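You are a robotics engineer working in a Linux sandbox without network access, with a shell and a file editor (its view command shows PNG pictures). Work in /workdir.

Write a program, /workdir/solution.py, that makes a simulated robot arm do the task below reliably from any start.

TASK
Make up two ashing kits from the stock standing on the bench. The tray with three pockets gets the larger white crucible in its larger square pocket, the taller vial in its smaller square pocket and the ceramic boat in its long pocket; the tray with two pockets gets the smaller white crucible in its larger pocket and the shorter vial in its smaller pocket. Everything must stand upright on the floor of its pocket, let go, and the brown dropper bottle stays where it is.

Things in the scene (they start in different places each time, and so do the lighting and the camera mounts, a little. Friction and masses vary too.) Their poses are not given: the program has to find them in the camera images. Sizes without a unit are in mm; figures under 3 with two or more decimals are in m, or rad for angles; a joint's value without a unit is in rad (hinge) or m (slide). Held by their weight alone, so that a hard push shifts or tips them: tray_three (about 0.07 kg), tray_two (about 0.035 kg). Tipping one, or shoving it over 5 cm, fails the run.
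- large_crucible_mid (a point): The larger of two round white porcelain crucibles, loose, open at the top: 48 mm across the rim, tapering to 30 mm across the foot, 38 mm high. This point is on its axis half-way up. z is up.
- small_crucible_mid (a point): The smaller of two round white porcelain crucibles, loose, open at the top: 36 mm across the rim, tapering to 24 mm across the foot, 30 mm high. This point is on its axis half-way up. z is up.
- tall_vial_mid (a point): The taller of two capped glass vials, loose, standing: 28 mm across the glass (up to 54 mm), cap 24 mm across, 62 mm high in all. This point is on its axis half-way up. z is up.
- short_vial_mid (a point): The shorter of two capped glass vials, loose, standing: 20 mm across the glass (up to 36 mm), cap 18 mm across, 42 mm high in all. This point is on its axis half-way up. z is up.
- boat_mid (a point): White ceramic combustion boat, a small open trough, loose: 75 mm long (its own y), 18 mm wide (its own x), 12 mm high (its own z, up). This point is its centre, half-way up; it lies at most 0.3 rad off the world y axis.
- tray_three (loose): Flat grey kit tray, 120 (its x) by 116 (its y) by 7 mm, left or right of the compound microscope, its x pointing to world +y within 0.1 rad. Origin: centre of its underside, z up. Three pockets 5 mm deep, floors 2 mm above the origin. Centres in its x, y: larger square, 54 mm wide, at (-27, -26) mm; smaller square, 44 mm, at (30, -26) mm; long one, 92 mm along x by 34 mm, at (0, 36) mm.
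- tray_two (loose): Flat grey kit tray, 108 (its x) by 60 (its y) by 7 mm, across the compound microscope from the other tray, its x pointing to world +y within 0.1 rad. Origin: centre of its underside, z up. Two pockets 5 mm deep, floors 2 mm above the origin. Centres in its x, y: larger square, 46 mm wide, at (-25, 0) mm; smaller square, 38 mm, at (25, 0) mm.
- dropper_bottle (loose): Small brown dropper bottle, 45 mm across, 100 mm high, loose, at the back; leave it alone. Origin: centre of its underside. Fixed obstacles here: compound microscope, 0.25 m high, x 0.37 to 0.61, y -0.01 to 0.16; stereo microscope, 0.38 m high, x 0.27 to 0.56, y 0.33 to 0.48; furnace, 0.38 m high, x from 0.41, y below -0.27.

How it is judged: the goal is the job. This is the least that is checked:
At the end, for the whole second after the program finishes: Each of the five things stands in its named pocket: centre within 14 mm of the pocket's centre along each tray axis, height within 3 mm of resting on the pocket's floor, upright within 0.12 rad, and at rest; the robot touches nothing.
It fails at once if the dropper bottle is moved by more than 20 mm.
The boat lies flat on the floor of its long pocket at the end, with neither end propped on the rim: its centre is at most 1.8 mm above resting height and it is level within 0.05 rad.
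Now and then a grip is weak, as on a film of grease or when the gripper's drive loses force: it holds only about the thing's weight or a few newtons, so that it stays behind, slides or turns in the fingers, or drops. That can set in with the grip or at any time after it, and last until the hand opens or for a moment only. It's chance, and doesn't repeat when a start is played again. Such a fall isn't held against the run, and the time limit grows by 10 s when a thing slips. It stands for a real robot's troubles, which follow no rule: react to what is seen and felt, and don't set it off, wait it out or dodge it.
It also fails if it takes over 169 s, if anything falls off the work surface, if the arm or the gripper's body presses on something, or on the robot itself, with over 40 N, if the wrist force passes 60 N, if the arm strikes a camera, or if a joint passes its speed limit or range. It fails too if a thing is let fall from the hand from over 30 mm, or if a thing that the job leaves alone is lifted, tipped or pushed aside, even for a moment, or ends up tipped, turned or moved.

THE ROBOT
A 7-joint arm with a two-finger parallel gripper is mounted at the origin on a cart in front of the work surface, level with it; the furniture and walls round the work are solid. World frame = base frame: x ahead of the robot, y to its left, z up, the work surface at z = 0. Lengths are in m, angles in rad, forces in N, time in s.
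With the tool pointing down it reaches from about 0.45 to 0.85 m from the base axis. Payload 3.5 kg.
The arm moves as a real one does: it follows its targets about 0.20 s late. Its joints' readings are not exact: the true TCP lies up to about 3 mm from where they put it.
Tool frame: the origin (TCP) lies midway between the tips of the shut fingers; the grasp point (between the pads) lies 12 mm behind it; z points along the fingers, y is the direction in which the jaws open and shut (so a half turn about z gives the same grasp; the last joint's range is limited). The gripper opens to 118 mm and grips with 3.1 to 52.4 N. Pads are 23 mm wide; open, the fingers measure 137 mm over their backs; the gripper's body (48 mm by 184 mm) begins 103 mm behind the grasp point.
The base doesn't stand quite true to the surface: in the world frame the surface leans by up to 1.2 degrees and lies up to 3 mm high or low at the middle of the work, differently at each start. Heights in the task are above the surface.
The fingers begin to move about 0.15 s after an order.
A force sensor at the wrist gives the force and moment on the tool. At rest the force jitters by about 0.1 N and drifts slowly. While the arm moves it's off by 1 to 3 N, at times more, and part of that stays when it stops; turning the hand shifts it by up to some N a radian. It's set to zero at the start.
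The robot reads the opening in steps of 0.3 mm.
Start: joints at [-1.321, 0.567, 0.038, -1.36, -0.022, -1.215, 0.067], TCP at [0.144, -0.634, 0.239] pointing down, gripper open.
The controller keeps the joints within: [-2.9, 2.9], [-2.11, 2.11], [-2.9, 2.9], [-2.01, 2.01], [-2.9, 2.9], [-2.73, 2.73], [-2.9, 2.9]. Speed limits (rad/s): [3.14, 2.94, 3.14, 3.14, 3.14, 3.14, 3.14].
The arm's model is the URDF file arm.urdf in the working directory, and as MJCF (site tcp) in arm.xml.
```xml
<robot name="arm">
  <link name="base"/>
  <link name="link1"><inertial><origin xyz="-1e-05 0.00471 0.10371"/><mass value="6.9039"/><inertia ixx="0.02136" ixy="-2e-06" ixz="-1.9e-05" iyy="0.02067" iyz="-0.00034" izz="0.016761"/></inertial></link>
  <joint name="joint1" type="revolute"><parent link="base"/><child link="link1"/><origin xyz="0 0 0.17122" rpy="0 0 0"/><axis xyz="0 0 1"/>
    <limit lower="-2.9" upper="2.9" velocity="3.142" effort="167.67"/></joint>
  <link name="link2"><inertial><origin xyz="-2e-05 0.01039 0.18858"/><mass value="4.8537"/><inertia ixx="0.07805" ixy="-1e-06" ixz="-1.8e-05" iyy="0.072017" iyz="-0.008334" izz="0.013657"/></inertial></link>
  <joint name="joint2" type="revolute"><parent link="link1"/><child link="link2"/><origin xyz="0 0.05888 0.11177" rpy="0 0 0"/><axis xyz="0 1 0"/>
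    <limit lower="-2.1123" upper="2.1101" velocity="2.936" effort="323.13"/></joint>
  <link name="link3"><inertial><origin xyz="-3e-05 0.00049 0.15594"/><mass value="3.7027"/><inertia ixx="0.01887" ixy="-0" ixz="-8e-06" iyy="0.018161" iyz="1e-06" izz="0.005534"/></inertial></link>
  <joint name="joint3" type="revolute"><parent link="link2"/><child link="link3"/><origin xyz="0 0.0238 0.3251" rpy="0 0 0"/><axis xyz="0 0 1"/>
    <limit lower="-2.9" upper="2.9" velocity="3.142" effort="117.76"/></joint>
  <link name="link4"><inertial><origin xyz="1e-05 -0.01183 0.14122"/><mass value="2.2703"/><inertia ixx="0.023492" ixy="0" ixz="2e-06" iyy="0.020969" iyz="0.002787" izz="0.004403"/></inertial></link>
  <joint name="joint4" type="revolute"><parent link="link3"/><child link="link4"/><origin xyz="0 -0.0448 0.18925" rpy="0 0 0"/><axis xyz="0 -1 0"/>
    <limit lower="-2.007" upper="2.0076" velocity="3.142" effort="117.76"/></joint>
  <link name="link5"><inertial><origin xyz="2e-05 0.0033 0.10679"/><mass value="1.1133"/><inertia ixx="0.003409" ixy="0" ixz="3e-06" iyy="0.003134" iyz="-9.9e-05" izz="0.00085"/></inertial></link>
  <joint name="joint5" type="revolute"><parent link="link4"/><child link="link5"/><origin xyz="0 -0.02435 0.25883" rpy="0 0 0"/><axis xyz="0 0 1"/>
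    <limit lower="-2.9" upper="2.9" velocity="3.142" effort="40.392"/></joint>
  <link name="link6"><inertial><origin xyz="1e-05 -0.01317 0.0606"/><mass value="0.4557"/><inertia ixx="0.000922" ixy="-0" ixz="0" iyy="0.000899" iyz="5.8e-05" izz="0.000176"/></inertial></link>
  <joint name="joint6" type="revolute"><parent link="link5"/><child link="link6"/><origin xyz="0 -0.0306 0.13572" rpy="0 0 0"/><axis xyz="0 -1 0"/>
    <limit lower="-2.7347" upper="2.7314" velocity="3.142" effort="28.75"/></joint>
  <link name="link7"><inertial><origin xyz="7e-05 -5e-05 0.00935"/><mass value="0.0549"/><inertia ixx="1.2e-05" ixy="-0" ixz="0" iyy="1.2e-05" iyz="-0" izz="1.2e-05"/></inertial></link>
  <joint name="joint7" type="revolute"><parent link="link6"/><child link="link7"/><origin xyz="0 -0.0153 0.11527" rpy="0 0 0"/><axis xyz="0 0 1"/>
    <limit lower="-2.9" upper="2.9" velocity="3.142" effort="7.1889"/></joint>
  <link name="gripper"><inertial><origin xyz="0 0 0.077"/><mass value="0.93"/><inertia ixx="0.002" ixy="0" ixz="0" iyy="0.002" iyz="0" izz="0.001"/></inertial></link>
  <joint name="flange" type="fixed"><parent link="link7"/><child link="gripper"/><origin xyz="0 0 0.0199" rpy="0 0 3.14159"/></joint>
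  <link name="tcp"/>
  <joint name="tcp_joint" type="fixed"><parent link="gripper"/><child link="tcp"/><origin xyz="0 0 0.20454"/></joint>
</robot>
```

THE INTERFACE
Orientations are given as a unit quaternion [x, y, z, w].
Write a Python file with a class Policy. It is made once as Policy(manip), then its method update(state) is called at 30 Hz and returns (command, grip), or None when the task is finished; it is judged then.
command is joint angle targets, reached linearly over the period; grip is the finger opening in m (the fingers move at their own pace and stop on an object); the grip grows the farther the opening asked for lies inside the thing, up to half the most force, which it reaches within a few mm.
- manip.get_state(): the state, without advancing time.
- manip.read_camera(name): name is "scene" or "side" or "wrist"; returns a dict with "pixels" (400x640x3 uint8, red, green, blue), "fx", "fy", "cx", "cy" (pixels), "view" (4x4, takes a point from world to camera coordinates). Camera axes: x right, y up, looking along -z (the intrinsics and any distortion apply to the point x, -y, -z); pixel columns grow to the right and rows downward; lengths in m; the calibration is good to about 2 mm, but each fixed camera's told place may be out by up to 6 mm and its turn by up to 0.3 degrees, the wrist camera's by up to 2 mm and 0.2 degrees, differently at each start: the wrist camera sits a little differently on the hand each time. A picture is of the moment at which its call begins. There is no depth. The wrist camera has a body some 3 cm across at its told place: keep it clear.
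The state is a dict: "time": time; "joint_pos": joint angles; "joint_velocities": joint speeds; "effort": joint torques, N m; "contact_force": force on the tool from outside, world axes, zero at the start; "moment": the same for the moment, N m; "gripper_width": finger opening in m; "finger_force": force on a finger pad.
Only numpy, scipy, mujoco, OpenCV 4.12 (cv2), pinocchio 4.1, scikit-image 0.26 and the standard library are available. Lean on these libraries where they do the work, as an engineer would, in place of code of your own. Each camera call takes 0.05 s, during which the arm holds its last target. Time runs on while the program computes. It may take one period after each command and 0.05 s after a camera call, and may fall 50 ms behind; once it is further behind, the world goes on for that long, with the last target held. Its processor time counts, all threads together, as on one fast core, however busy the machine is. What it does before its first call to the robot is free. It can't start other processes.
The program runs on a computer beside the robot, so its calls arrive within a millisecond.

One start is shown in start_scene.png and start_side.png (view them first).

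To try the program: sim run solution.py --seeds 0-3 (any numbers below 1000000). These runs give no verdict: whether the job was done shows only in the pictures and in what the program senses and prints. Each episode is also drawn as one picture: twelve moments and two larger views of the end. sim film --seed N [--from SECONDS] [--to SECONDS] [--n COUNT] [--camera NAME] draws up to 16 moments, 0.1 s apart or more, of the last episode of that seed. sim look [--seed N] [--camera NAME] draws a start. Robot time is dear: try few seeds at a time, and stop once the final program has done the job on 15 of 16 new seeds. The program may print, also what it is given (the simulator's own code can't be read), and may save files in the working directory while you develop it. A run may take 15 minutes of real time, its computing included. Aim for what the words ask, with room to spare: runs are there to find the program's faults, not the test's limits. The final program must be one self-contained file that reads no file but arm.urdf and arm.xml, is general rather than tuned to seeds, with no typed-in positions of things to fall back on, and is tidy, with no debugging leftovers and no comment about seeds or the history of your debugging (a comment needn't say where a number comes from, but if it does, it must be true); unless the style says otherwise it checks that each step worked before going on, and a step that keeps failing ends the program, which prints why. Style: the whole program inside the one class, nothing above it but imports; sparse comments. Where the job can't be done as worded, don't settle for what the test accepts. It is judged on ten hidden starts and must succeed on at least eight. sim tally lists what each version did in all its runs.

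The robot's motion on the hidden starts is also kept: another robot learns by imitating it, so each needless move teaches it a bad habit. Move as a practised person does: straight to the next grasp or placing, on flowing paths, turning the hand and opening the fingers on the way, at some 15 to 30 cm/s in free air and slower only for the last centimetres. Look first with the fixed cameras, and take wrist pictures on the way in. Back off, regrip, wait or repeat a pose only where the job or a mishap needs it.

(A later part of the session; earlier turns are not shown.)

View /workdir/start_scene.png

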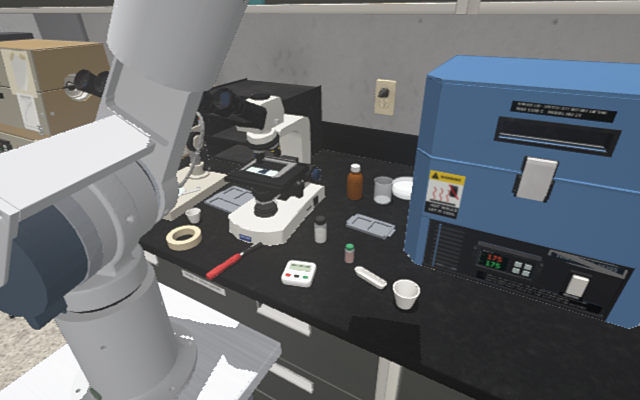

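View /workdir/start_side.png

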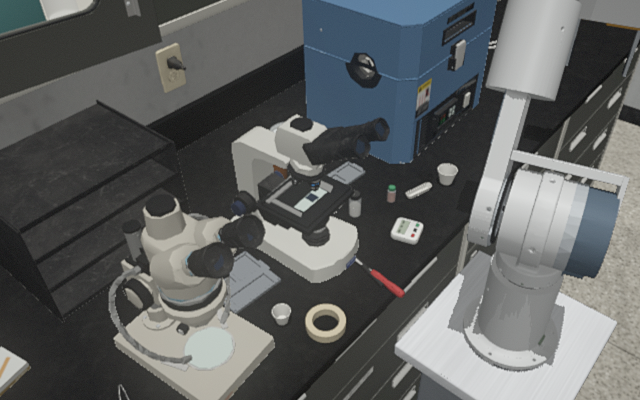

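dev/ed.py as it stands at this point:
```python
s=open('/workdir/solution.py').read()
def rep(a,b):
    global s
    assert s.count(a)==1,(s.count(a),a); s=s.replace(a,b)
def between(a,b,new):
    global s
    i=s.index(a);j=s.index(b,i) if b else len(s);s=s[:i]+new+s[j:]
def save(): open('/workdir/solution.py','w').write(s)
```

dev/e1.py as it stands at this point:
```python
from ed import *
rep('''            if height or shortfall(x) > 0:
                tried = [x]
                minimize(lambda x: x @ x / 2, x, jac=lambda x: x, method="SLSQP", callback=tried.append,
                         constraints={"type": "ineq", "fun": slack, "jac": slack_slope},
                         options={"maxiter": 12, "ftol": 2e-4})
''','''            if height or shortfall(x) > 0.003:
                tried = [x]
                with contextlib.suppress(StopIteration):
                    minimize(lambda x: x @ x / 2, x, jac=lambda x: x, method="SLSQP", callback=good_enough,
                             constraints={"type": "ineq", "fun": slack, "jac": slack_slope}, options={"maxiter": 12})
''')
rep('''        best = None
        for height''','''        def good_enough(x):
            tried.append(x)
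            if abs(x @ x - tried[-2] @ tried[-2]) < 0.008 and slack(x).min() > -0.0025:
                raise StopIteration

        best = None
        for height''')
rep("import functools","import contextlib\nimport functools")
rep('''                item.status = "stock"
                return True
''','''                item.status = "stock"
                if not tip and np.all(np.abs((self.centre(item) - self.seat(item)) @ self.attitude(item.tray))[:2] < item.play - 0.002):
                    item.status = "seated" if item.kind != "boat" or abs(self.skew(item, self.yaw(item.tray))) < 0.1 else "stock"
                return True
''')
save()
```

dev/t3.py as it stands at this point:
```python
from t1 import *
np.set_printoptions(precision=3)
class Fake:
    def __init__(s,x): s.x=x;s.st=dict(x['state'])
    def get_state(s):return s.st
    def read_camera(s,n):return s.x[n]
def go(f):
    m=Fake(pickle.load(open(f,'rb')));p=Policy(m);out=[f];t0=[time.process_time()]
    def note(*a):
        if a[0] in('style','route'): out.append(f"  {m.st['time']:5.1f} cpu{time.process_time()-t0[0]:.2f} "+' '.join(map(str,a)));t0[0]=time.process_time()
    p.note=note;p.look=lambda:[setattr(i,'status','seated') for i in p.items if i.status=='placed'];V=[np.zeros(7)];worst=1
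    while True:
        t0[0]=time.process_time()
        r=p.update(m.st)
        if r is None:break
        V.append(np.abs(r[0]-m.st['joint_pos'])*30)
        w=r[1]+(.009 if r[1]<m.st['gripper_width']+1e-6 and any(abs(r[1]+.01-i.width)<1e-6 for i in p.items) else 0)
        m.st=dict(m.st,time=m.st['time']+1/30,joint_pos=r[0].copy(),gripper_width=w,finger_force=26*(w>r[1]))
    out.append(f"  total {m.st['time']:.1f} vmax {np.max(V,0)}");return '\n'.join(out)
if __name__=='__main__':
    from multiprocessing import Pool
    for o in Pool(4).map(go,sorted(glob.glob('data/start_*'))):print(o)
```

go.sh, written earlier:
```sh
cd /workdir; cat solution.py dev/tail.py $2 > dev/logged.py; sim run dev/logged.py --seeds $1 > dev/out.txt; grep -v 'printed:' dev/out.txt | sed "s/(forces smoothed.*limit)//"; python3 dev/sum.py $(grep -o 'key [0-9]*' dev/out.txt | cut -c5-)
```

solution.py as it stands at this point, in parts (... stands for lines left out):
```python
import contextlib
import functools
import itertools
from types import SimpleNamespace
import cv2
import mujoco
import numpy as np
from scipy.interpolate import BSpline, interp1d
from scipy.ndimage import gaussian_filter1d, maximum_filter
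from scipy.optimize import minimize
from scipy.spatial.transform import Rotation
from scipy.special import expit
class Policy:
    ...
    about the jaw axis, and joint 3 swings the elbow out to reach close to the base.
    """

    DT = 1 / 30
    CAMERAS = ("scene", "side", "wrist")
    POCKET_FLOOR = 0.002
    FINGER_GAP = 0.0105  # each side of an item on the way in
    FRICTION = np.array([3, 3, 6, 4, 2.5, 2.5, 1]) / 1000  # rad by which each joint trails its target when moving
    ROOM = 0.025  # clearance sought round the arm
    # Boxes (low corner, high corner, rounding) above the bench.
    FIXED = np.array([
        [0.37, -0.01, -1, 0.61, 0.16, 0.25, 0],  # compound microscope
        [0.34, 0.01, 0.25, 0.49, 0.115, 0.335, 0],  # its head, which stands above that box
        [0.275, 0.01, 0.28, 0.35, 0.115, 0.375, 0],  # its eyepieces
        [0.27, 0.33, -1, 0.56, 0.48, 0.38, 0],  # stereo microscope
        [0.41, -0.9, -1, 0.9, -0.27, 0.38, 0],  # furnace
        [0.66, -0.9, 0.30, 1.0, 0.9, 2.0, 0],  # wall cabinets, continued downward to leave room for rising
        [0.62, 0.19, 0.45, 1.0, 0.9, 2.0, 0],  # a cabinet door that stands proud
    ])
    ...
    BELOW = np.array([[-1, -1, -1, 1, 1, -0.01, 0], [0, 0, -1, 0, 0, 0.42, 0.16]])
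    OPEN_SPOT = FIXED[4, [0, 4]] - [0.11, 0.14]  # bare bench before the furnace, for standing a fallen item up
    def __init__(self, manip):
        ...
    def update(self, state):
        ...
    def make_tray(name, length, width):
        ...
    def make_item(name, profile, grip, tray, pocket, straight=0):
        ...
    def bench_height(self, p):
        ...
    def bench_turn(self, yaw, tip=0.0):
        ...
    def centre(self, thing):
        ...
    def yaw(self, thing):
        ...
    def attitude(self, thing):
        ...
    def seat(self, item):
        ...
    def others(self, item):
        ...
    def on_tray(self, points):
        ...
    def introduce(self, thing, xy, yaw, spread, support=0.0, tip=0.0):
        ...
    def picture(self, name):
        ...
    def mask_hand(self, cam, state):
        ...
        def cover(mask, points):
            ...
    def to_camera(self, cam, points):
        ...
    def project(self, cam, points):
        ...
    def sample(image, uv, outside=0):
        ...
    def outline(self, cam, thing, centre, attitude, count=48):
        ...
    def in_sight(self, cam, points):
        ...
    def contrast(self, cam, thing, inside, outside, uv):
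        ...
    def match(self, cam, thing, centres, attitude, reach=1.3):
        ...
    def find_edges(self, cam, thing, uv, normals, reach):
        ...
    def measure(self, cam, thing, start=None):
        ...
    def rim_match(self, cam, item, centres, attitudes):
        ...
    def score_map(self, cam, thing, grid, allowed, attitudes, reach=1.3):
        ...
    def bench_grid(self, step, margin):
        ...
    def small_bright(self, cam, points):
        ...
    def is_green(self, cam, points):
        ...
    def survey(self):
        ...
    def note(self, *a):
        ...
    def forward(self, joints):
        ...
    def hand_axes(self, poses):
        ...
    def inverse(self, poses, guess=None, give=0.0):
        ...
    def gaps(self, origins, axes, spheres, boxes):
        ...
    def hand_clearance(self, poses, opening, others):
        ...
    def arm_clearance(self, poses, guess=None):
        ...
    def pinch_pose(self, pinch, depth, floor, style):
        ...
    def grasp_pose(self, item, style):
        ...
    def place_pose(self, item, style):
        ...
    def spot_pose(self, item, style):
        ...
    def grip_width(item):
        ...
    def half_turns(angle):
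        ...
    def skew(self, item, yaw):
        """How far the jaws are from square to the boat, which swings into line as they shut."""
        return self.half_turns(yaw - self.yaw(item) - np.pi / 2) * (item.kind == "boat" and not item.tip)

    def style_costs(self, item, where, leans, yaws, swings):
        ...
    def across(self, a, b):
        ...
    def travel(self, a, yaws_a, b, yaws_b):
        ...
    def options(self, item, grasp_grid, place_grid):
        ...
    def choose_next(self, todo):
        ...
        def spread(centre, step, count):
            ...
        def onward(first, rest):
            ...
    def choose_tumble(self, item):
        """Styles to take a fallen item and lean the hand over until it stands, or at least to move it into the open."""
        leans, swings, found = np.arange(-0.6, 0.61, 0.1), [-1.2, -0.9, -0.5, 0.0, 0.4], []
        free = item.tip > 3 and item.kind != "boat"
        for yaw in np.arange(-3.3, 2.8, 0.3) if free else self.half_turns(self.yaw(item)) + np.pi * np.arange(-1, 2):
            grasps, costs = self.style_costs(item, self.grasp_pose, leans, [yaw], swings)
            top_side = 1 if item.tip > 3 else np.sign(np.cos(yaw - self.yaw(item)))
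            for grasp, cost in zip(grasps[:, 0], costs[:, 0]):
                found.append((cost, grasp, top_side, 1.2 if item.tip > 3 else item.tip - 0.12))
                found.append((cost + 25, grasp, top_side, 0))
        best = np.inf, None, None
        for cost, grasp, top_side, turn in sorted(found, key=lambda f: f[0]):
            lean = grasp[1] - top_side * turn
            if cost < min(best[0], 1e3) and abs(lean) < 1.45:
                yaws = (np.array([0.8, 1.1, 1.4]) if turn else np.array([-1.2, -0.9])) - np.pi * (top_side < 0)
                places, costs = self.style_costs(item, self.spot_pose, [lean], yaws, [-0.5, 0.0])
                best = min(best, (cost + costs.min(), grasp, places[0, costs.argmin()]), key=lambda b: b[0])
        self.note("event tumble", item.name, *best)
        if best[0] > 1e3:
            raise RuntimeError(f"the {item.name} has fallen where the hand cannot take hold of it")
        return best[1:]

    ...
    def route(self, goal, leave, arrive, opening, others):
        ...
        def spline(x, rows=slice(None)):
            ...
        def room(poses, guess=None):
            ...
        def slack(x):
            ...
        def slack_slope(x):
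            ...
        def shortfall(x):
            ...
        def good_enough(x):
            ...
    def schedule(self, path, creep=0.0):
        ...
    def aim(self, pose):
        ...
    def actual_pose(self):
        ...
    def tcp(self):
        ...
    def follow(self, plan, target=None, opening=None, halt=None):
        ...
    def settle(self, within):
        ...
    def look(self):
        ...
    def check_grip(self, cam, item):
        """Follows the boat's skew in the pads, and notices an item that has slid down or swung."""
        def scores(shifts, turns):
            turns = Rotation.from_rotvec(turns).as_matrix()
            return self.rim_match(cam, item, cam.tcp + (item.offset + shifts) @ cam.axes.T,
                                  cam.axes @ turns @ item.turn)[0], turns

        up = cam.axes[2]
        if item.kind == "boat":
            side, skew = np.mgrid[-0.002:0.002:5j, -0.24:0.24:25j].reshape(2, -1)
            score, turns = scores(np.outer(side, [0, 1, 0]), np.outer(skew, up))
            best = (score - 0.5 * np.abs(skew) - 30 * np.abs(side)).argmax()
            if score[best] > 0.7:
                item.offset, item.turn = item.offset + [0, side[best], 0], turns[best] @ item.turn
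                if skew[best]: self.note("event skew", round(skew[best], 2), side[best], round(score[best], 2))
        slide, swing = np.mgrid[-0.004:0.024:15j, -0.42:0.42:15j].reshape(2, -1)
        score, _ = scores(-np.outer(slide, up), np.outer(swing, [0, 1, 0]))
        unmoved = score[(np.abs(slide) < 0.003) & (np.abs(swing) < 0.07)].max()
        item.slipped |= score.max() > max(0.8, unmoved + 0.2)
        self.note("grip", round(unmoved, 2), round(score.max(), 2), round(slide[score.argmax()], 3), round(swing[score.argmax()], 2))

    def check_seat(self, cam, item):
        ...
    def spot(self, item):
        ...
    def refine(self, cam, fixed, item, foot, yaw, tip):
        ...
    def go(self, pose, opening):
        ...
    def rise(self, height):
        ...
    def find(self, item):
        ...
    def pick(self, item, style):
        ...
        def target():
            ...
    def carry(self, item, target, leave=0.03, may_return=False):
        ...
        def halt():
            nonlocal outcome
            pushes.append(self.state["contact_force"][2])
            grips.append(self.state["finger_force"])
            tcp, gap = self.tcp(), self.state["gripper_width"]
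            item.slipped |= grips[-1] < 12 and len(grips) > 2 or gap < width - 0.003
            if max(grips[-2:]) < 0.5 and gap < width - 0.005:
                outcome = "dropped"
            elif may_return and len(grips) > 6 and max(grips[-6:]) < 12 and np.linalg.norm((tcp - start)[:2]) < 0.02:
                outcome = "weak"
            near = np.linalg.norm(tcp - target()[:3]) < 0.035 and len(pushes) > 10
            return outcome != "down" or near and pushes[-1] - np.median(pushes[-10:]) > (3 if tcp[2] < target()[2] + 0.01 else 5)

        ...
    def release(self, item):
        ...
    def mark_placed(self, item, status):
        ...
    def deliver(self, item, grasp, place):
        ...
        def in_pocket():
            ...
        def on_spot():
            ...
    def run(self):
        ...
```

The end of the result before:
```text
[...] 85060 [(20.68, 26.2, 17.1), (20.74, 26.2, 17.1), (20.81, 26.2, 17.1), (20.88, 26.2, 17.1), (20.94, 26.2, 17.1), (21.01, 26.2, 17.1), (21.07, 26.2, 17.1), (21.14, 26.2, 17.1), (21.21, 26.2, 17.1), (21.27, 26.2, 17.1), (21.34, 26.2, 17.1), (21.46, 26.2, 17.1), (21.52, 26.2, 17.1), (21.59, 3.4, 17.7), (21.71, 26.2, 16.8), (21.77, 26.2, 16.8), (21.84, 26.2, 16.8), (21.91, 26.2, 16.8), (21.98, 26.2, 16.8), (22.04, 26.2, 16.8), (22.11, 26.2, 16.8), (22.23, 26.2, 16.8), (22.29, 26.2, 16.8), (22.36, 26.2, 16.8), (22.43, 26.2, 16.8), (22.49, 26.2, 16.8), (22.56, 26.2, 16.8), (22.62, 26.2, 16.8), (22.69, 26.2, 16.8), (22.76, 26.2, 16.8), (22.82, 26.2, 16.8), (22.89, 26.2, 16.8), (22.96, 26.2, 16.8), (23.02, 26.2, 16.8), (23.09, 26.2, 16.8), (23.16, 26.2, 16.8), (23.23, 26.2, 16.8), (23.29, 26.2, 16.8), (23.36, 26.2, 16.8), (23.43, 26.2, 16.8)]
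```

```bash
cd /workdir && cat dev/t4.py dev/t1.py | head -120
```

```text
from t3 import *
def trial(seed):
    rng=np.random.default_rng(seed);m=Fake(pickle.load(open('data/start_67790.pkl','rb')));p=Policy(m);p.survey();out=[]
    p.note=lambda *a:out.append(' '.join(map(str,a[1:] if a[0]=='route' else a))) if a[0] in('route','event tumble') else None
    it=p.items[seed%5]
    for o in p.items:
        if o is not it and (rng.random()<.5 or o.name=='short vial'): p.mark_placed(o,'seated')
    while 1:
        xy=np.array([rng.uniform(.33,.58),rng.uniform(-.3,.3)])
        if (-.22<xy[1]<-.05 or .2<xy[1]<.29 or xy[0]<.38 and xy[1]<-.05) and all(np.linalg.norm(p.centre(o)[:2]-xy)>.06 for o in p.others(it)):break
    tip=it.rests[1] if rng.random()<.75 else it.rests[-1];yaw=rng.uniform(-3.14,3.14);p.introduce(it,xy,yaw,.001,0,tip)
    p.pose=np.r_[.45,-.14 if xy[1]<0 else .245,.2,1.57,-.1,0,-.5];p.joints=p.inverse(p.pose[None])[0][0];p.opening=.1;p.leave=0;p.look=lambda:None
    m.st['joint_pos']=p.joints.copy()
    def job():
        yield from p.deliver(it,*p.choose_tumble(it))
        p.spot=lambda i:True
        yield from p.find(it)
    p.job=job();V=[np.zeros(7)];Q=[m.st['joint_pos']];W=p.grip_width(it);E=[0];t0=time.process_time()
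    import io,contextlib;b=io.StringIO()
    with contextlib.redirect_stdout(b):
      while (r:=p.update(m.st)) is not None:
        V.append(np.abs(p.joints-m.st['joint_pos'])*30);Q.append(p.joints);E.append(np.linalg.norm(p.forward(p.joints[None])[0][0,-1]-p.pose[:3]));w=max(r[1],W-.001)
        m.st=dict(m.st,time=m.st['time']+1/30,joint_pos=p.joints.copy(),gripper_width=w,finger_force=26*(w>r[1]))
    o=p.forward(np.array(Q))[0];dc=np.linalg.norm(o[:,3:7]-[-.135,-.39,.48],axis=2).min()
    return f"{it.name:15s}{xy} yaw {yaw:5.2f} tip {tip:.1f} T {m.st['time']:.1f} cpu {time.process_time()-t0:.1f} v {np.max(V):.1f} q {np.abs(Q).max(0)[[3,4,5,6]]} err {max(E):.4f} cam {dc:.2f} {b.getvalue()[9:40].strip()}\n      "+'\n      '.join(out[:1] if len(sys.argv)<2 else out)
if __name__=='__main__':
    from multiprocessing import Pool
    for o in Pool(4).map(trial,range(30)):print(o)
from u import *
import sys,time;sys.path.insert(0,'.')
from solution import Policy
class M:
    def __init__(s,x):s.x=x
    def get_state(s):return s.x['state']
    def read_camera(s,n):return s.x[n]
def draw(p,cam):
    im=cv2.resize(cam.pixels,None,fx=2,fy=2,interpolation=cv2.INTER_CUBIC)
    im[cv2.resize(cam.hidden,None,fx=2,fy=2)>0,2]=160
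    for i,t in enumerate(p.trays+p.items):
        if -p.to_camera(cam,p.centre(t))[2]<.05: continue
        o,n=p.outline(cam,t,p.centre(t),p.attitude(t))
        for u in p.project(cam,p.centre(t)+o): cv2.circle(im,tuple(np.round(u*2+.5).astype(int)),1,[(255,0,0),(0,255,0),(255,0,0),(0,255,0),(255,0,255),(0,128,255),(255,160,0)][i],-1)
    return im
if __name__=='__main__':
  S=[]
  for f in sorted(glob.glob('data/start_*')):
    x=pickle.load(open(f,'rb'));p=Policy(M(x));N=[];p.note=lambda *a:N.append(a);t=time.process_time();p.survey();print(f,round(time.process_time()-t,2),p.mean[:3])
    print('  ',[(n[0],float(n[1]),float(max(n[3]+[0]))) for n in N[:5]]);print('   failed',[n[:3] for n in N[5:] if not n[3]])
    print('  ',*[p.mean[t.slot[:4]][[0,1,3]].round(3) for t in p.trays+p.items])
    S.append(draw(p,p.picture('side'))[280:720,380:1000])
  cv2.imwrite('pics/w.png',np.vstack([np.hstack(S[i:i+3]) for i in range(0,12,3)])[...,::-1])
```

```bash
cd /workdir && export OMP_NUM_THREADS=1; PYTHONPATH=dev timeout 900 python3 dev/t4.py
```

```text
Traceback (most recent call last):
  File "/workdir/dev/t4.py", line 1, in <module>
    from t3 import *
  File "/workdir/dev/t3.py", line 1, in <module>
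    from t1 import *
  File "/workdir/dev/t1.py", line 1, in <module>
    from u import *
  File "/workdir/dev/u.py", line 1, in <module>
    import pickle,glob,numpy as np,cv2,mujoco
ModuleNotFoundError: No module named 'cv2'
```

```bash
cd /workdir && export OMP_NUM_THREADS=1; timeout 900 python3 dev/t4.py
```

```text
large crucible [ 0.337 -0.225] yaw  0.92 tip 1.3 T 11.1 cpu 4.1 v 2.8 q [1.974 1.076 1.63  2.187] err 0.0000 cam 0.36 
      event tumble large crucible 7.062127302756382 [-2.217 -0.3    0.    -0.9  ] [-2.342  0.918  0.    -0.5  ]
small crucible [ 0.537 -0.054] yaw -2.97 tip 1.4 T 0.0 cpu 0.0 v 0.0 q [1.758 0.373 1.058 2.187] err 0.0000 cam 0.62 the small crucible has fallen w
      event tumble small crucible inf None None
tall vial      [ 0.377 -0.267] yaw  0.99 tip 1.6 T 0.0 cpu 0.0 v 0.0 q [1.758 0.373 1.058 2.187] err 0.0000 cam 0.62 the tall vial has fallen where
      event tumble tall vial inf None None
short vial     [ 0.45  -0.204] yaw -2.43 tip 1.6 T 0.0 cpu 0.1 v 0.0 q [1.758 0.373 1.058 2.187] err 0.0000 cam 0.62 the short vial has fallen where
      event tumble short vial 1380.8105846507294 [ 0.715  0.4    0.    -0.5  ] [-4.342  0.4    0.    -0.5  ]
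boat           [ 0.53  -0.195] yaw  0.28 tip 3.1 T 0.0 cpu 0.0 v 0.0 q [1.758 0.373 1.058 2.187] err 0.0000 cam 0.62 the boat has fallen where the h
      event tumble boat inf None None
large crucible [ 0.343 -0.07 ] yaw -2.86 tip 1.3 T 0.0 cpu 0.1 v 0.0 q [1.758 0.373 1.058 2.187] err 0.0000 cam 0.62 the large crucible has fallen w
      event tumble large crucible inf None None
small crucible [0.343 0.21 ] yaw  3.01 tip 1.4 T 0.0 cpu 0.1 v 0.0 q [1.731 0.406 0.979 1.402] err 0.0000 cam 0.69 the small crucible has fallen w
      event tumble small crucible inf None None
tall vial      [0.405 0.224] yaw  2.02 tip 1.6 T 10.4 cpu 2.2 v 2.6 q [1.966 1.166 1.344 2.526] err 0.0000 cam 0.43 
      event tumble tall vial 35.9251037916939 [ 2.017 -0.1    0.    -0.9  ] [-0.9 -0.1  0.  -0.5]
short vial     [ 0.547 -0.065] yaw -0.80 tip 1.6 T 12.5 cpu 2.5 v 2.8 q [1.968 1.341 1.622 2.79 ] err 0.0000 cam 0.25 
      event tumble short vial 10.89777883805839 [-0.799  0.2    0.     0.4  ] [ 0.8   -1.251  0.     0.   ]
boat           [0.362 0.278] yaw -1.72 tip 1.5 T 0.0 cpu 0.0 v 0.0 q [1.731 0.406 0.979 1.402] err 0.0000 cam 0.69 the boat has fallen where the h
      event tumble boat inf None None
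large crucible [ 0.458 -0.218] yaw  2.15 tip 1.3 T 10.0 cpu 2.0 v 2.8 q [1.968 1.135 1.811 2.187] err 0.0000 cam 0.37 
      event tumble large crucible 9.77607312746718 [-0.995 -0.1    0.    -0.5  ] [-2.342  1.118  0.    -0.5  ]
small crucible [0.367 0.257] yaw -2.33 tip 1.4 T 0.0 cpu 0.0 v 0.0 q [1.731 0.406 0.979 1.402] err 0.0000 cam 0.69 the small crucible has fallen w
      event tumble small crucible inf None None
tall vial      [0.554 0.215] yaw  0.26 tip 1.6 T 0.0 cpu 0.0 v 0.0 q [1.731 0.406 0.979 1.402] err 0.0000 cam 0.69 the tall vial has fallen where
      event tumble tall vial inf None None
short vial     [0.349 0.268] yaw -3.12 tip 1.6 T 0.0 cpu 0.0 v 0.0 q [1.731 0.406 0.979 1.402] err 0.0000 cam 0.69 the short vial has fallen where
      event tumble short vial inf None None
boat           [ 0.573 -0.121] yaw  2.46 tip 1.5 T 10.6 cpu 3.2 v 1.7 q [1.876 0.997 1.707 2.744] err 0.0000 cam 0.25 
      event tumble boat 2.68944615013367 [ 2.459 -0.     0.     0.   ] [ 0.8   -1.368  0.     0.   ]
large crucible [ 0.473 -0.212] yaw -0.97 tip 1.3 T 11.8 cpu 2.8 v 2.8 q [1.968 1.228 1.767 2.732] err 0.0000 cam 0.23 
      event tumble large crucible 16.101445259154538 [-0.971 -0.2    0.    -0.5  ] [ 0.8   -1.418  0.     0.   ]
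small crucible [0.549 0.212] yaw  1.90 tip 1.4 T 11.2 cpu 1.7 v 2.5 q [1.966 0.949 1.623 2.72 ] err 0.0000 cam 0.25 
      event tumble small crucible 17.16389133847799 [ 1.899 -0.     0.     0.4  ] [ 0.8   -1.253  0.     0.   ]
tall vial      [ 0.384 -0.069] yaw  0.70 tip 1.6 T 0.0 cpu 0.1 v 0.0 q [1.758 0.373 1.058 2.187] err 0.0000 cam 0.62 the tall vial has fallen where
      event tumble tall vial inf None None
short vial     [0.557 0.233] yaw -2.98 tip 1.6 T 0.0 cpu 0.0 v 0.0 q [1.731 0.406 0.979 1.402] err 0.0000 cam 0.69 the short vial has fallen where
      event tumble short vial inf None None
boat           [0.408 0.25 ] yaw -0.40 tip 3.1 T 0.0 cpu 0.0 v 0.0 q [1.731 0.406 0.979 1.402] err 0.0000 cam 0.69 the boat has fallen where the h
      event tumble boat inf None None
large crucible [ 0.49  -0.138] yaw -2.68 tip 1.3 T 13.3 cpu 3.4 v 2.8 q [1.97  1.321 1.604 2.739] err 0.0000 cam 0.25 
      event tumble large crucible 0.9096031996181259 [-2.679 -0.     0.    -0.5  ] [ 0.8   -1.218  0.     0.   ]
small crucible [ 0.578 -0.174] yaw  1.25 tip 3.1 T 9.8 cpu 2.1 v 2.7 q [1.969 0.939 1.408 2.821] err 0.0000 cam 0.27 
      event tumble small crucible 0.8169844207956731 [ 2.1  0.2  0.  -0.5] [ 0.8 -1.   0.   0. ]
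tall vial      [ 0.449 -0.102] yaw  1.87 tip 1.6 T 10.0 cpu 1.8 v 2.8 q [1.957 1.209 2.018 2.187] err 0.0000 cam 0.37 
      event tumble tall vial 19.97165164587197 [-1.276 -0.1    0.    -0.9  ] [-2.342  1.351  0.    -0.5  ]
short vial     [0.493 0.212] yaw -1.77 tip 1.6 T 0.0 cpu 0.0 v 0.0 q [1.731 0.406 0.979 1.402] err 0.0000 cam 0.69 the short vial has fallen where
      event tumble short vial 1063.030411200317 [ 1.371 -0.     0.    -0.5  ] [-4.042 -0.     0.    -0.5  ]
boat           [ 0.508 -0.054] yaw -2.95 tip 3.1 T 0.0 cpu 0.0 v 0.0 q [1.758 0.373 1.058 2.187] err 0.0000 cam 0.62 the boat has fallen where the h
      event tumble boat inf None None
large crucible [ 0.331 -0.184] yaw  1.80 tip 3.1 T 9.7 cpu 2.0 v 2.8 q [1.968 1.148 1.412 2.669] err 0.0000 cam 0.27 
      event tumble large crucible 0.9122222222222222 [-0.3  0.2  0.  -0.9] [ 0.8 -1.   0.   0. ]
small crucible [ 0.489 -0.198] yaw -2.04 tip 1.4 T 9.5 cpu 1.5 v 2.9 q [1.971 1.162 1.323 2.663] err 0.0000 cam 0.40 
      event tumble small crucible 28.771054719282095 [ 1.106  0.2    0.    -0.5  ] [-4.042  0.2    0.    -0.5  ]
tall vial      [ 0.333 -0.181] yaw  2.78 tip 1.6 T 10.8 cpu 1.8 v 2.9 q [1.968 0.999 1.058 2.263] err 0.0000 cam 0.41 
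      event tumble tall vial 25.3137134213857 [-3.499 -0.2    0.    -0.9  ] [-0.9 -0.2  0.  -0.5]
short vial     [ 0.343 -0.102] yaw  2.83 tip 1.6 T 9.2 cpu 1.6 v 2.8 q [1.967 1.233 1.251 2.663] err 0.0000 cam 0.38 
      event tumble short vial 36.407321733772704 [-0.31  0.2   0.   -1.2 ] [-4.042  0.2    0.    -0.5  ]
boat           [ 0.362 -0.288] yaw -0.75 tip 1.5 T 0.0 cpu 0.1 v 0.0 q [1.758 0.373 1.058 2.187] err 0.0000 cam 0.62 the boat has fallen where the h
      event tumble boat inf None None
```

```bash
cd /workdir && export OMP_NUM_THREADS=1; cat > dev/e1.py <<'E'
from ed import *
rep('''        """How far the jaws are from square to the boat, which swings into line as they shut."""
        return self.half_turns(yaw - self.yaw(item) - np.pi / 2) * (item.kind == "boat" and not item.tip)
''','''        """How far the jaws are from square to the boat or a lying item, which swings into line as they shut."""
        square = self.yaw(item) + (0 if item.tip else np.pi / 2)
        return self.half_turns(yaw - square) * (item.kind == "boat" or 0 < item.tip < 3)
''')
between('''        free = item.tip > 3 and''','''        self.note("event tumble"''','''        skews = [0] if item.kind == "boat" else np.linspace(-0.6, 0.6, 5)
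        for yaw in np.add.outer(self.half_turns(self.yaw(item)) + np.pi * np.arange(-1, 2), skews).flat:
            grasps, costs = self.style_costs(item, self.grasp_pose, leans, [yaw], swings)
            top_side = 1 if item.tip > 3 else np.sign(np.cos(yaw - self.yaw(item)))
            for grasp, cost in zip(grasps[:, 0], costs[:, 0]):
                found.append((cost, grasp, top_side, 1.2 if item.tip > 3 else item.tip - 0.12))
                found.append((cost + 25, grasp, top_side, 0))
        best = 1e3, None, None
        for cost, grasp, top_side, turn in sorted(found, key=lambda f: f[0]):
            lean = grasp[1] - top_side * turn
            if cost < best[0] and abs(lean) < 1.45:
                yaws = np.array([0.8, 1.1, 1.4]) - np.pi * (top_side < 0) if turn else [-1.2, -0.9]
                places, costs = self.style_costs(item, self.spot_pose, [lean], yaws, [-0.5, 0.0])
                best = min(best, (cost + costs.min(), grasp, places[0, costs.argmin()]), key=lambda b: b[0])
''')
rep("if best[0] > 1e3:","if best[1] is None:")
rep('''grips[-1] < 12 and''','''grips[-1] < self.WEAK and''')
rep('''max(grips[-6:]) < 12 and''','''max(grips[-6:]) < self.WEAK and''')
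rep('''    FRICTION =''','''    WEAK = 18  # N on a pad; a sound grip reads 26
    FRICTION =''')
save()
E
python3 dev/e1.py; cat > dev/t5.py <<'E'
from t3 import *
m=Fake(pickle.load(open('data/start_67790.pkl','rb')));p=Policy(m);p.survey()
for o in p.items:p.mark_placed(o,'seated')
for it in p.items:
  for tip in it.rests[1:]:
    R=[]
    for yaw in (-1.2,-.9,-1.2+np.pi,-.9+np.pi,1.1,1.1-np.pi):
        p.introduce(it,p.OPEN_SPOT,yaw,.001,0,tip)
        try: g,q=p.choose_tumble(it);R.append(f'{g[0]:.1f},{g[1]:.1f}>{q[1]:.1f}')
        except RuntimeError: R.append('X')
    print(it.name,round(tip,1),R)
  p.mark_placed(it,'seated')
E
python3 dev/t5.py; timeout 900 python3 dev/t4.py
```

```text
large crucible 1.3 ['-0.9,-0.2>-1.4', '-0.6,-0.2>-1.4', '-1.2,-0.2>1.0', '-0.9,-0.2>1.0', '0.8,-0.2>-1.4', '-2.0,0.6>-0.6']
large crucible 3.1 ['-1.8,0.6>-0.6', '-3.7,0.2>-1.0', '-1.8,0.6>-0.6', '-3.7,0.2>-1.0', '-2.6,0.6>-0.6', '-2.6,0.6>-0.6']
small crucible 1.4 ['1.6,-0.1>1.2', '-0.6,-0.1>-1.4', '-0.9,-0.2>1.1', '-0.9,-0.2>1.1', '0.8,-0.1>-1.4', '-2.0,0.6>-0.7']
small crucible 3.1 ['-1.8,0.6>-0.6', '-3.7,0.2>-1.0', '-1.8,0.6>-0.6', '-3.7,0.2>-1.0', '-2.6,0.6>-0.6', '-2.6,0.6>-0.6']
tall vial 1.6 ['-1.5,0.1>-1.4', '-1.2,0.1>-1.4', '-4.0,0.2>-1.3', '-4.0,0.2>-1.3', '0.8,-0.2>-0.2', '1.1,-0.3>1.2']
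short vial 1.6 ['-1.5,0.1>-1.4', '-1.2,0.1>-1.4', '-4.0,0.2>-1.3', '-4.0,0.2>-1.3', '-1.4,-0.3>1.2', '1.1,-0.6>0.9']
boat 1.5 ['-1.2,0.1>-1.3', '-0.9,0.1>-1.3', '-1.2,-0.3>1.1', '-4.0,0.2>-1.2', '1.1,-0.2>-0.2', '1.1,-0.3>1.1']
boat 3.1 ['-4.3,0.3>-0.9', '-4.0,0.2>-1.0', '-4.3,0.3>-0.9', '-4.0,0.2>-1.0', '-2.0,0.6>-0.6', '-2.0,0.6>-0.6']
large crucible [ 0.337 -0.225] yaw  0.92 tip 1.3 T 11.1 cpu 3.8 v 2.8 q [1.974 1.076 1.63  2.187] err 0.0000 cam 0.36 
      event tumble large crucible 7.062127302756382 [-2.217 -0.3    0.    -0.9  ] [-2.342  0.918  0.    -0.5  ]
small crucible [ 0.537 -0.054] yaw -2.97 tip 1.4 T 11.9 cpu 2.0 v 2.9 q [1.977 1.564 1.347 2.776] err 0.0000 cam 0.35 
      event tumble small crucible 19.6697452676489 [-2.367  0.6    0.    -0.5  ] [ 0.8   -0.653  0.    -0.5  ]
tall vial      [ 0.377 -0.267] yaw  0.99 tip 1.6 T 0.0 cpu 0.2 v 0.0 q [1.758 0.373 1.058 2.187] err 0.0000 cam 0.62 the tall vial has fallen where
      event tumble tall vial 1000.0 None None
short vial     [ 0.45  -0.204] yaw -2.43 tip 1.6 T 10.7 cpu 1.8 v 2.9 q [1.968 1.227 1.093 2.187] err 0.0000 cam 0.41 
      event tumble short vial 39.40196221571068 [-2.126 -0.2    0.    -0.5  ] [-0.9 -0.2  0.  -0.5]
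boat           [ 0.53  -0.195] yaw  0.28 tip 3.1 T 0.0 cpu 0.0 v 0.0 q [1.758 0.373 1.058 2.187] err 0.0000 cam 0.62 the boat has fallen where the h
      event tumble boat 1000.0 None None
large crucible [ 0.343 -0.07 ] yaw -2.86 tip 1.3 T 0.0 cpu 0.3 v 0.0 q [1.758 0.373 1.058 2.187] err 0.0000 cam 0.62 the large crucible has fallen w
      event tumble large crucible 1000.0 None None
small crucible [0.343 0.21 ] yaw  3.01 tip 1.4 T 0.0 cpu 0.3 v 0.0 q [1.731 0.406 0.979 1.402] err 0.0000 cam 0.69 the small crucible has fallen w
      event tumble small crucible 1000.0 None None
tall vial      [0.405 0.224] yaw  2.02 tip 1.6 T 10.4 cpu 2.6 v 2.6 q [1.966 1.166 1.344 2.526] err 0.0000 cam 0.43 
      event tumble tall vial 35.9251037916939 [ 2.017 -0.1    0.    -0.9  ] [-0.9 -0.1  0.  -0.5]
short vial     [ 0.547 -0.065] yaw -0.80 tip 1.6 T 12.3 cpu 3.3 v 2.8 q [1.97  1.353 1.626 2.786] err 0.0000 cam 0.25 
      event tumble short vial 4.14096500549803 [-1.099  0.2    0.     0.4  ] [ 0.8   -1.251  0.     0.   ]
boat           [0.362 0.278] yaw -1.72 tip 1.5 T 0.0 cpu 0.0 v 0.0 q [1.731 0.406 0.979 1.402] err 0.0000 cam 0.69 the boat has fallen where the h
      event tumble boat 1000.0 None None
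large crucible [ 0.458 -0.218] yaw  2.15 tip 1.3 T 9.5 cpu 1.9 v 2.8 q [1.968 1.29  1.715 2.187] err 0.0000 cam 0.37 
      event tumble large crucible 5.43653953828635 [-0.695 -0.2    0.    -0.9  ] [-2.342  1.018  0.    -0.5  ]
small crucible [0.367 0.257] yaw -2.33 tip 1.4 T 0.0 cpu 0.2 v 0.0 q [1.731 0.406 0.979 1.402] err 0.0000 cam 0.69 the small crucible has fallen w
      event tumble small crucible 1000.0 None None
tall vial      [0.554 0.215] yaw  0.26 tip 1.6 T 0.0 cpu 0.2 v 0.0 q [1.731 0.406 0.979 1.402] err 0.0000 cam 0.69 the tall vial has fallen where
      event tumble tall vial 1000.0 None None
short vial     [0.349 0.268] yaw -3.12 tip 1.6 T 0.0 cpu 0.1 v 0.0 q [1.731 0.406 0.979 1.402] err 0.0000 cam 0.69 the short vial has fallen where
      event tumble short vial 1000.0 None None
boat           [ 0.573 -0.121] yaw  2.46 tip 1.5 T 10.6 cpu 2.9 v 1.7 q [1.876 0.997 1.707 2.744] err 0.0000 cam 0.25 
      event tumble boat 2.68944615013367 [ 2.459 -0.     0.     0.   ] [ 0.8   -1.368  0.     0.   ]
large crucible [ 0.473 -0.212] yaw -0.97 tip 1.3 T 11.8 cpu 2.6 v 2.8 q [1.968 1.228 1.767 2.732] err 0.0000 cam 0.23 
      event tumble large crucible 16.101445259154538 [-0.971 -0.2    0.    -0.5  ] [ 0.8   -1.418  0.     0.   ]
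small crucible [0.549 0.212] yaw  1.90 tip 1.4 T 11.3 cpu 1.9 v 2.3 q [1.968 1.111 1.706 2.732] err 0.0000 cam 0.25 
      event tumble small crucible 5.262636930334041 [ 1.599 -0.1    0.    -0.9  ] [ 0.8   -1.353  0.     0.   ]
tall vial      [ 0.384 -0.069] yaw  0.70 tip 1.6 T 0.0 cpu 0.2 v 0.0 q [1.758 0.373 1.058 2.187] err 0.0000 cam 0.62 the tall vial has fallen where
      event tumble tall vial 1000.0 None None
short vial     [0.557 0.233] yaw -2.98 tip 1.6 T 0.0 cpu 0.1 v 0.0 q [1.731 0.406 0.979 1.402] err 0.0000 cam 0.69 the short vial has fallen where
      event tumble short vial 1000.0 None None
boat           [0.408 0.25 ] yaw -0.40 tip 3.1 T 0.0 cpu 0.0 v 0.0 q [1.731 0.406 0.979 1.402] err 0.0000 cam 0.69 the boat has fallen where the h
      event tumble boat 1000.0 None None
large crucible [ 0.49  -0.138] yaw -2.68 tip 1.3 T 13.3 cpu 3.0 v 2.8 q [1.97  1.321 1.604 2.739] err 0.0000 cam 0.25 
      event tumble large crucible 0.9096031996181259 [-2.679 -0.     0.    -0.5  ] [ 0.8   -1.218  0.     0.   ]
small crucible [ 0.578 -0.174] yaw  1.25 tip 3.1 T 9.8 cpu 1.8 v 2.8 q [1.968 1.004 1.41  2.802] err 0.0000 cam 0.27 
      event tumble small crucible 0.9122222222222222 [1.549 0.2   0.    0.   ] [ 0.8 -1.   0.   0. ]
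tall vial      [ 0.449 -0.102] yaw  1.87 tip 1.6 T 10.0 cpu 1.8 v 2.8 q [1.957 1.209 2.018 2.187] err 0.0000 cam 0.37 
      event tumble tall vial 19.97165164587197 [-1.276 -0.1    0.    -0.9  ] [-2.342  1.351  0.    -0.5  ]
short vial     [0.493 0.212] yaw -1.77 tip 1.6 T 10.2 cpu 1.5 v 1.4 q [1.967 0.628 1.433 1.512] err 0.0000 cam 0.42 
      event tumble short vial 51.50257252227614 [ 1.371 -0.     0.    -0.5  ] [-1.2 -0.   0.   0. ]
boat           [ 0.508 -0.054] yaw -2.95 tip 3.1 T 0.0 cpu 0.0 v 0.0 q [1.758 0.373 1.058 2.187] err 0.0000 cam 0.62 the boat has fallen where the h
      event tumble boat 1000.0 None None
large crucible [ 0.331 -0.184] yaw  1.80 tip 3.1 T 9.9 cpu 1.8 v 2.8 q [1.973 1.339 1.496 2.703] err 0.0000 cam 0.26 
      event tumble large crucible 3.4125599919034864 [-0.74  0.1   0.   -1.2 ] [ 0.8 -1.1  0.   0. ]
small crucible [ 0.489 -0.198] yaw -2.04 tip 1.4 T 9.6 cpu 1.8 v 2.6 q [1.894 1.183 1.924 2.317] err 0.0000 cam 0.37 
      event tumble small crucible 11.954424622958106 [ 1.406 -0.     0.    -0.5  ] [-2.342  1.253  0.    -0.5  ]
tall vial      [ 0.333 -0.181] yaw  2.78 tip 1.6 T 10.8 cpu 2.0 v 2.9 q [1.968 0.999 1.058 2.263] err 0.0000 cam 0.41 
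      event tumble tall vial 25.3137134213857 [-3.499 -0.2    0.    -0.9  ] [-0.9 -0.2  0.  -0.5]
short vial     [ 0.343 -0.102] yaw  2.83 tip 1.6 T 11.0 cpu 3.0 v 2.9 q [1.971 1.273 1.314 2.338] err 0.0000 cam 0.41 
      event tumble short vial 34.05595915276446 [-3.752 -0.2    0.    -1.2  ] [-0.9 -0.2  0.  -0.5]
boat           [ 0.362 -0.288] yaw -0.75 tip 1.5 T 0.0 cpu 0.1 v 0.0 q [1.758 0.373 1.058 2.187] err 0.0000 cam 0.62 the boat has fallen where the h
      event tumble boat 1000.0 None None
```

```bash
cd /workdir && export OMP_NUM_THREADS=1; cat > dev/e1.py <<'E'
from ed import *
rep("np.linspace(-0.6, 0.6, 5)\n","np.linspace(-1, 1, 5) * (1.3 if item.tip > 3 else 0.6)\n")
rep("item.slipped |= score.max() > max(0.8, unmoved + 0.2)","item.slipped |= score.max() > max(0.8, unmoved + 0.35)")
save()
E
python3 dev/e1.py; cat > dev/topple.py <<'E'

Logged = Policy
class Policy(Logged):
    """Dev only: lays chosen items down tilted from a few mm so that they topple."""
    WHICH = (1, 4)
    n = 0
    def carry(s, item, target, leave=0.03, may_return=False):
        if item.tries == 1 and may_return:
            s.n += 1
        if item.tries == 1 and may_return and s.n in s.WHICH:
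            rng = np.random.default_rng(s.tap.key + s.n); best = None
            for k in range(400):
                a = rng.uniform(0, 6.3); g = s.pose + np.r_[rng.uniform(-.02, .03), rng.uniform(-.02, .02), 0, rng.uniform(-.5, .5), 0.75 * np.cos(a), 0.5 * np.sin(a), rng.uniform(-.3, .5)]
                if item.kind == 'boat': g[4] = s.pose[4]
                low = ((item.offset + item.points @ item.turn.T) @ s.hand_axes(g)[2]).min()
                g[2] = s.bench_height(g) + max(0.008 - low, 0.028)
                if g[2] + low - s.bench_height(g) > 0.024: continue
                up = s.pose.copy(); up[2] += 0.015
                P = np.r_[np.linspace(s.pose, up, 3), np.linspace(up, g, 12)[1:]]
                c = min(s.hand_clearance(P, item.width + 0.03, s.others(item)).min(), *[x.min() for x in s.arm_clearance(P)[1:]])
                if c > 0.012 and abs(np.cos(a)) > .85: best = P; break
            s.note('event topple', item.name, best is not None and best[-1])
            if best is not None:
                yield from s.follow(s.schedule(best))
                for _ in range(6): yield
                s.opening = item.width + 0.03; s.held = None
                for _ in range(15): yield
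                top = best[-1].copy(); top[2] += 0.05; back = best[0].copy(); back[2] += 0.08
                yield from s.follow(s.schedule(np.r_[np.linspace(best[-1], top, 4), np.linspace(top, back, 10)[1:]]))
                return 'dropped'
        return (yield from super().carry(item, target, leave, may_return))
E
time bash dev/go.sh 7-8 dev/topple.py
```

```text
seed 7: ran (50.88 s, 2.25 s of it while the program computed)
  peaks : {'wrist_N': 12.64, 'joint_speed': 0.54}
    key 85060
seed 8: stopped at 4.35 s: the arm or the gripper's body pressed on something with over 40 N (arm upper2 on tube_furnace_blue_c2) (4.35 s, 0.42 s of it while the program computed)
  peaks : {'wrist_N': 4.51, 'joint_speed': 0.55}
seed 7 drawn, picture: /workdir/pics/film_30_7.png
seed 8 drawn, picture: /workdir/pics/film_30_8.png
2 run
== 85060
  3.40 event topple short vial [ 0.3554 -0.3268  0.0245  0.3356 -0.9209  0.2363 -0.7177]
  7.27 event found short vial 1.089 [ 0.341 -0.334  0.006] 3.87 0.0 1.571
  7.27 event found short vial 0.681 [ 0.341 -0.334  0.006] 7.012 0.0 1.571
  7.27 event found short vial 0.499 [ 0.402 -0.169  0.009] 5.027 0.0 1.571
  7.27 event found short vial 0.469 [ 0.402 -0.169  0.009] 8.118 0.0 1.571
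  7.33 event tumble short vial 0.531713062083417 [ 0.6825 -0.6     0.     -0.5   ] [-2.3416  0.8508  0.     -0.5   ]
 13.63 placed short vial False [-0.0001  0.0006 -0.0002] | F 7 pickF 2 minff 26.2 dw 0.0 
 13.63 event down True [ 0.3041 -0.405   0.0219]
 15.85 event found short vial 1.107 [ 0.3   -0.408  0.016] -0.15 0.0 0
 15.85 event found short vial 0.376 [ 0.308 -0.409  0.005] 8.946 0.0 1.571
 15.85 event found short vial -0.036 [ 0.308 -0.412  0.005] 5.655 0.0 1.571
 15.85 event found short vial -0.064 [ 0.295 -0.397  0.005] 5.127 0.0 1.571
 22.95 placed short vial False [0.0015 0.0008 0.0018] | F 13 pickF 2 minff 26.2 dw 0.0 0.81/0.99 0.83/0.98 0.82/0.99 0.81/0.99 0.83/0.99 0.79/0.98 0.67/0.94(0.014,0.06) 0.71/0.93(0.014,0.06)
 30.27 placed tall vial False [ 0.0001 -0.0002 -0.0012] | F 11 pickF 5 minff 26.2 dw 0.0 0.79/0.82 0.99/0.99 0.84/0.85 0.83/0.83 0.82/0.82 0.72/0.8 0.7/0.73 0.92/0.92
 35.36 placed boat False [-0.0001 -0.0001  0.0007] | F 12 pickF 3 minff 26.2 dw 0.0 1.0/1.0 0.99/0.99 1.0/1.0
 38.88 event topple large crucible False
 41.32 placed large crucible False [-0.0001 -0.0004  0.001 ] | F 10 pickF 2 minff 26.2 dw 0.0 1.0/1.0 1.0/1.0 0.96/0.96
 48.22 placed small crucible False [0.0002 0.     0.0006] | F 12 pickF 3 minff 26.2 dw 0.0 1.0/1.0 0.24/0.49(0.01,0.06) 0.7/0.72 0.95/0.95 0.47/0.56 0.4/0.4 0.22/0.46(-0.004,-0.06) 1.0/1.0
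   seats short vial: n1 first0.76 min0.76 [1.2 0. ] tall vial: n1 first0.86 min0.86 [0. 0.] boat: n1 first0.96 min0.96 [0. 0.] large crucible: n1 first0.73 min0.73 [0. 0.] small crucible: n1 first0.65 min0.65 [0. 0.]

real	3m28.104s
user	0m0.489s
sys	0m0.193s
```

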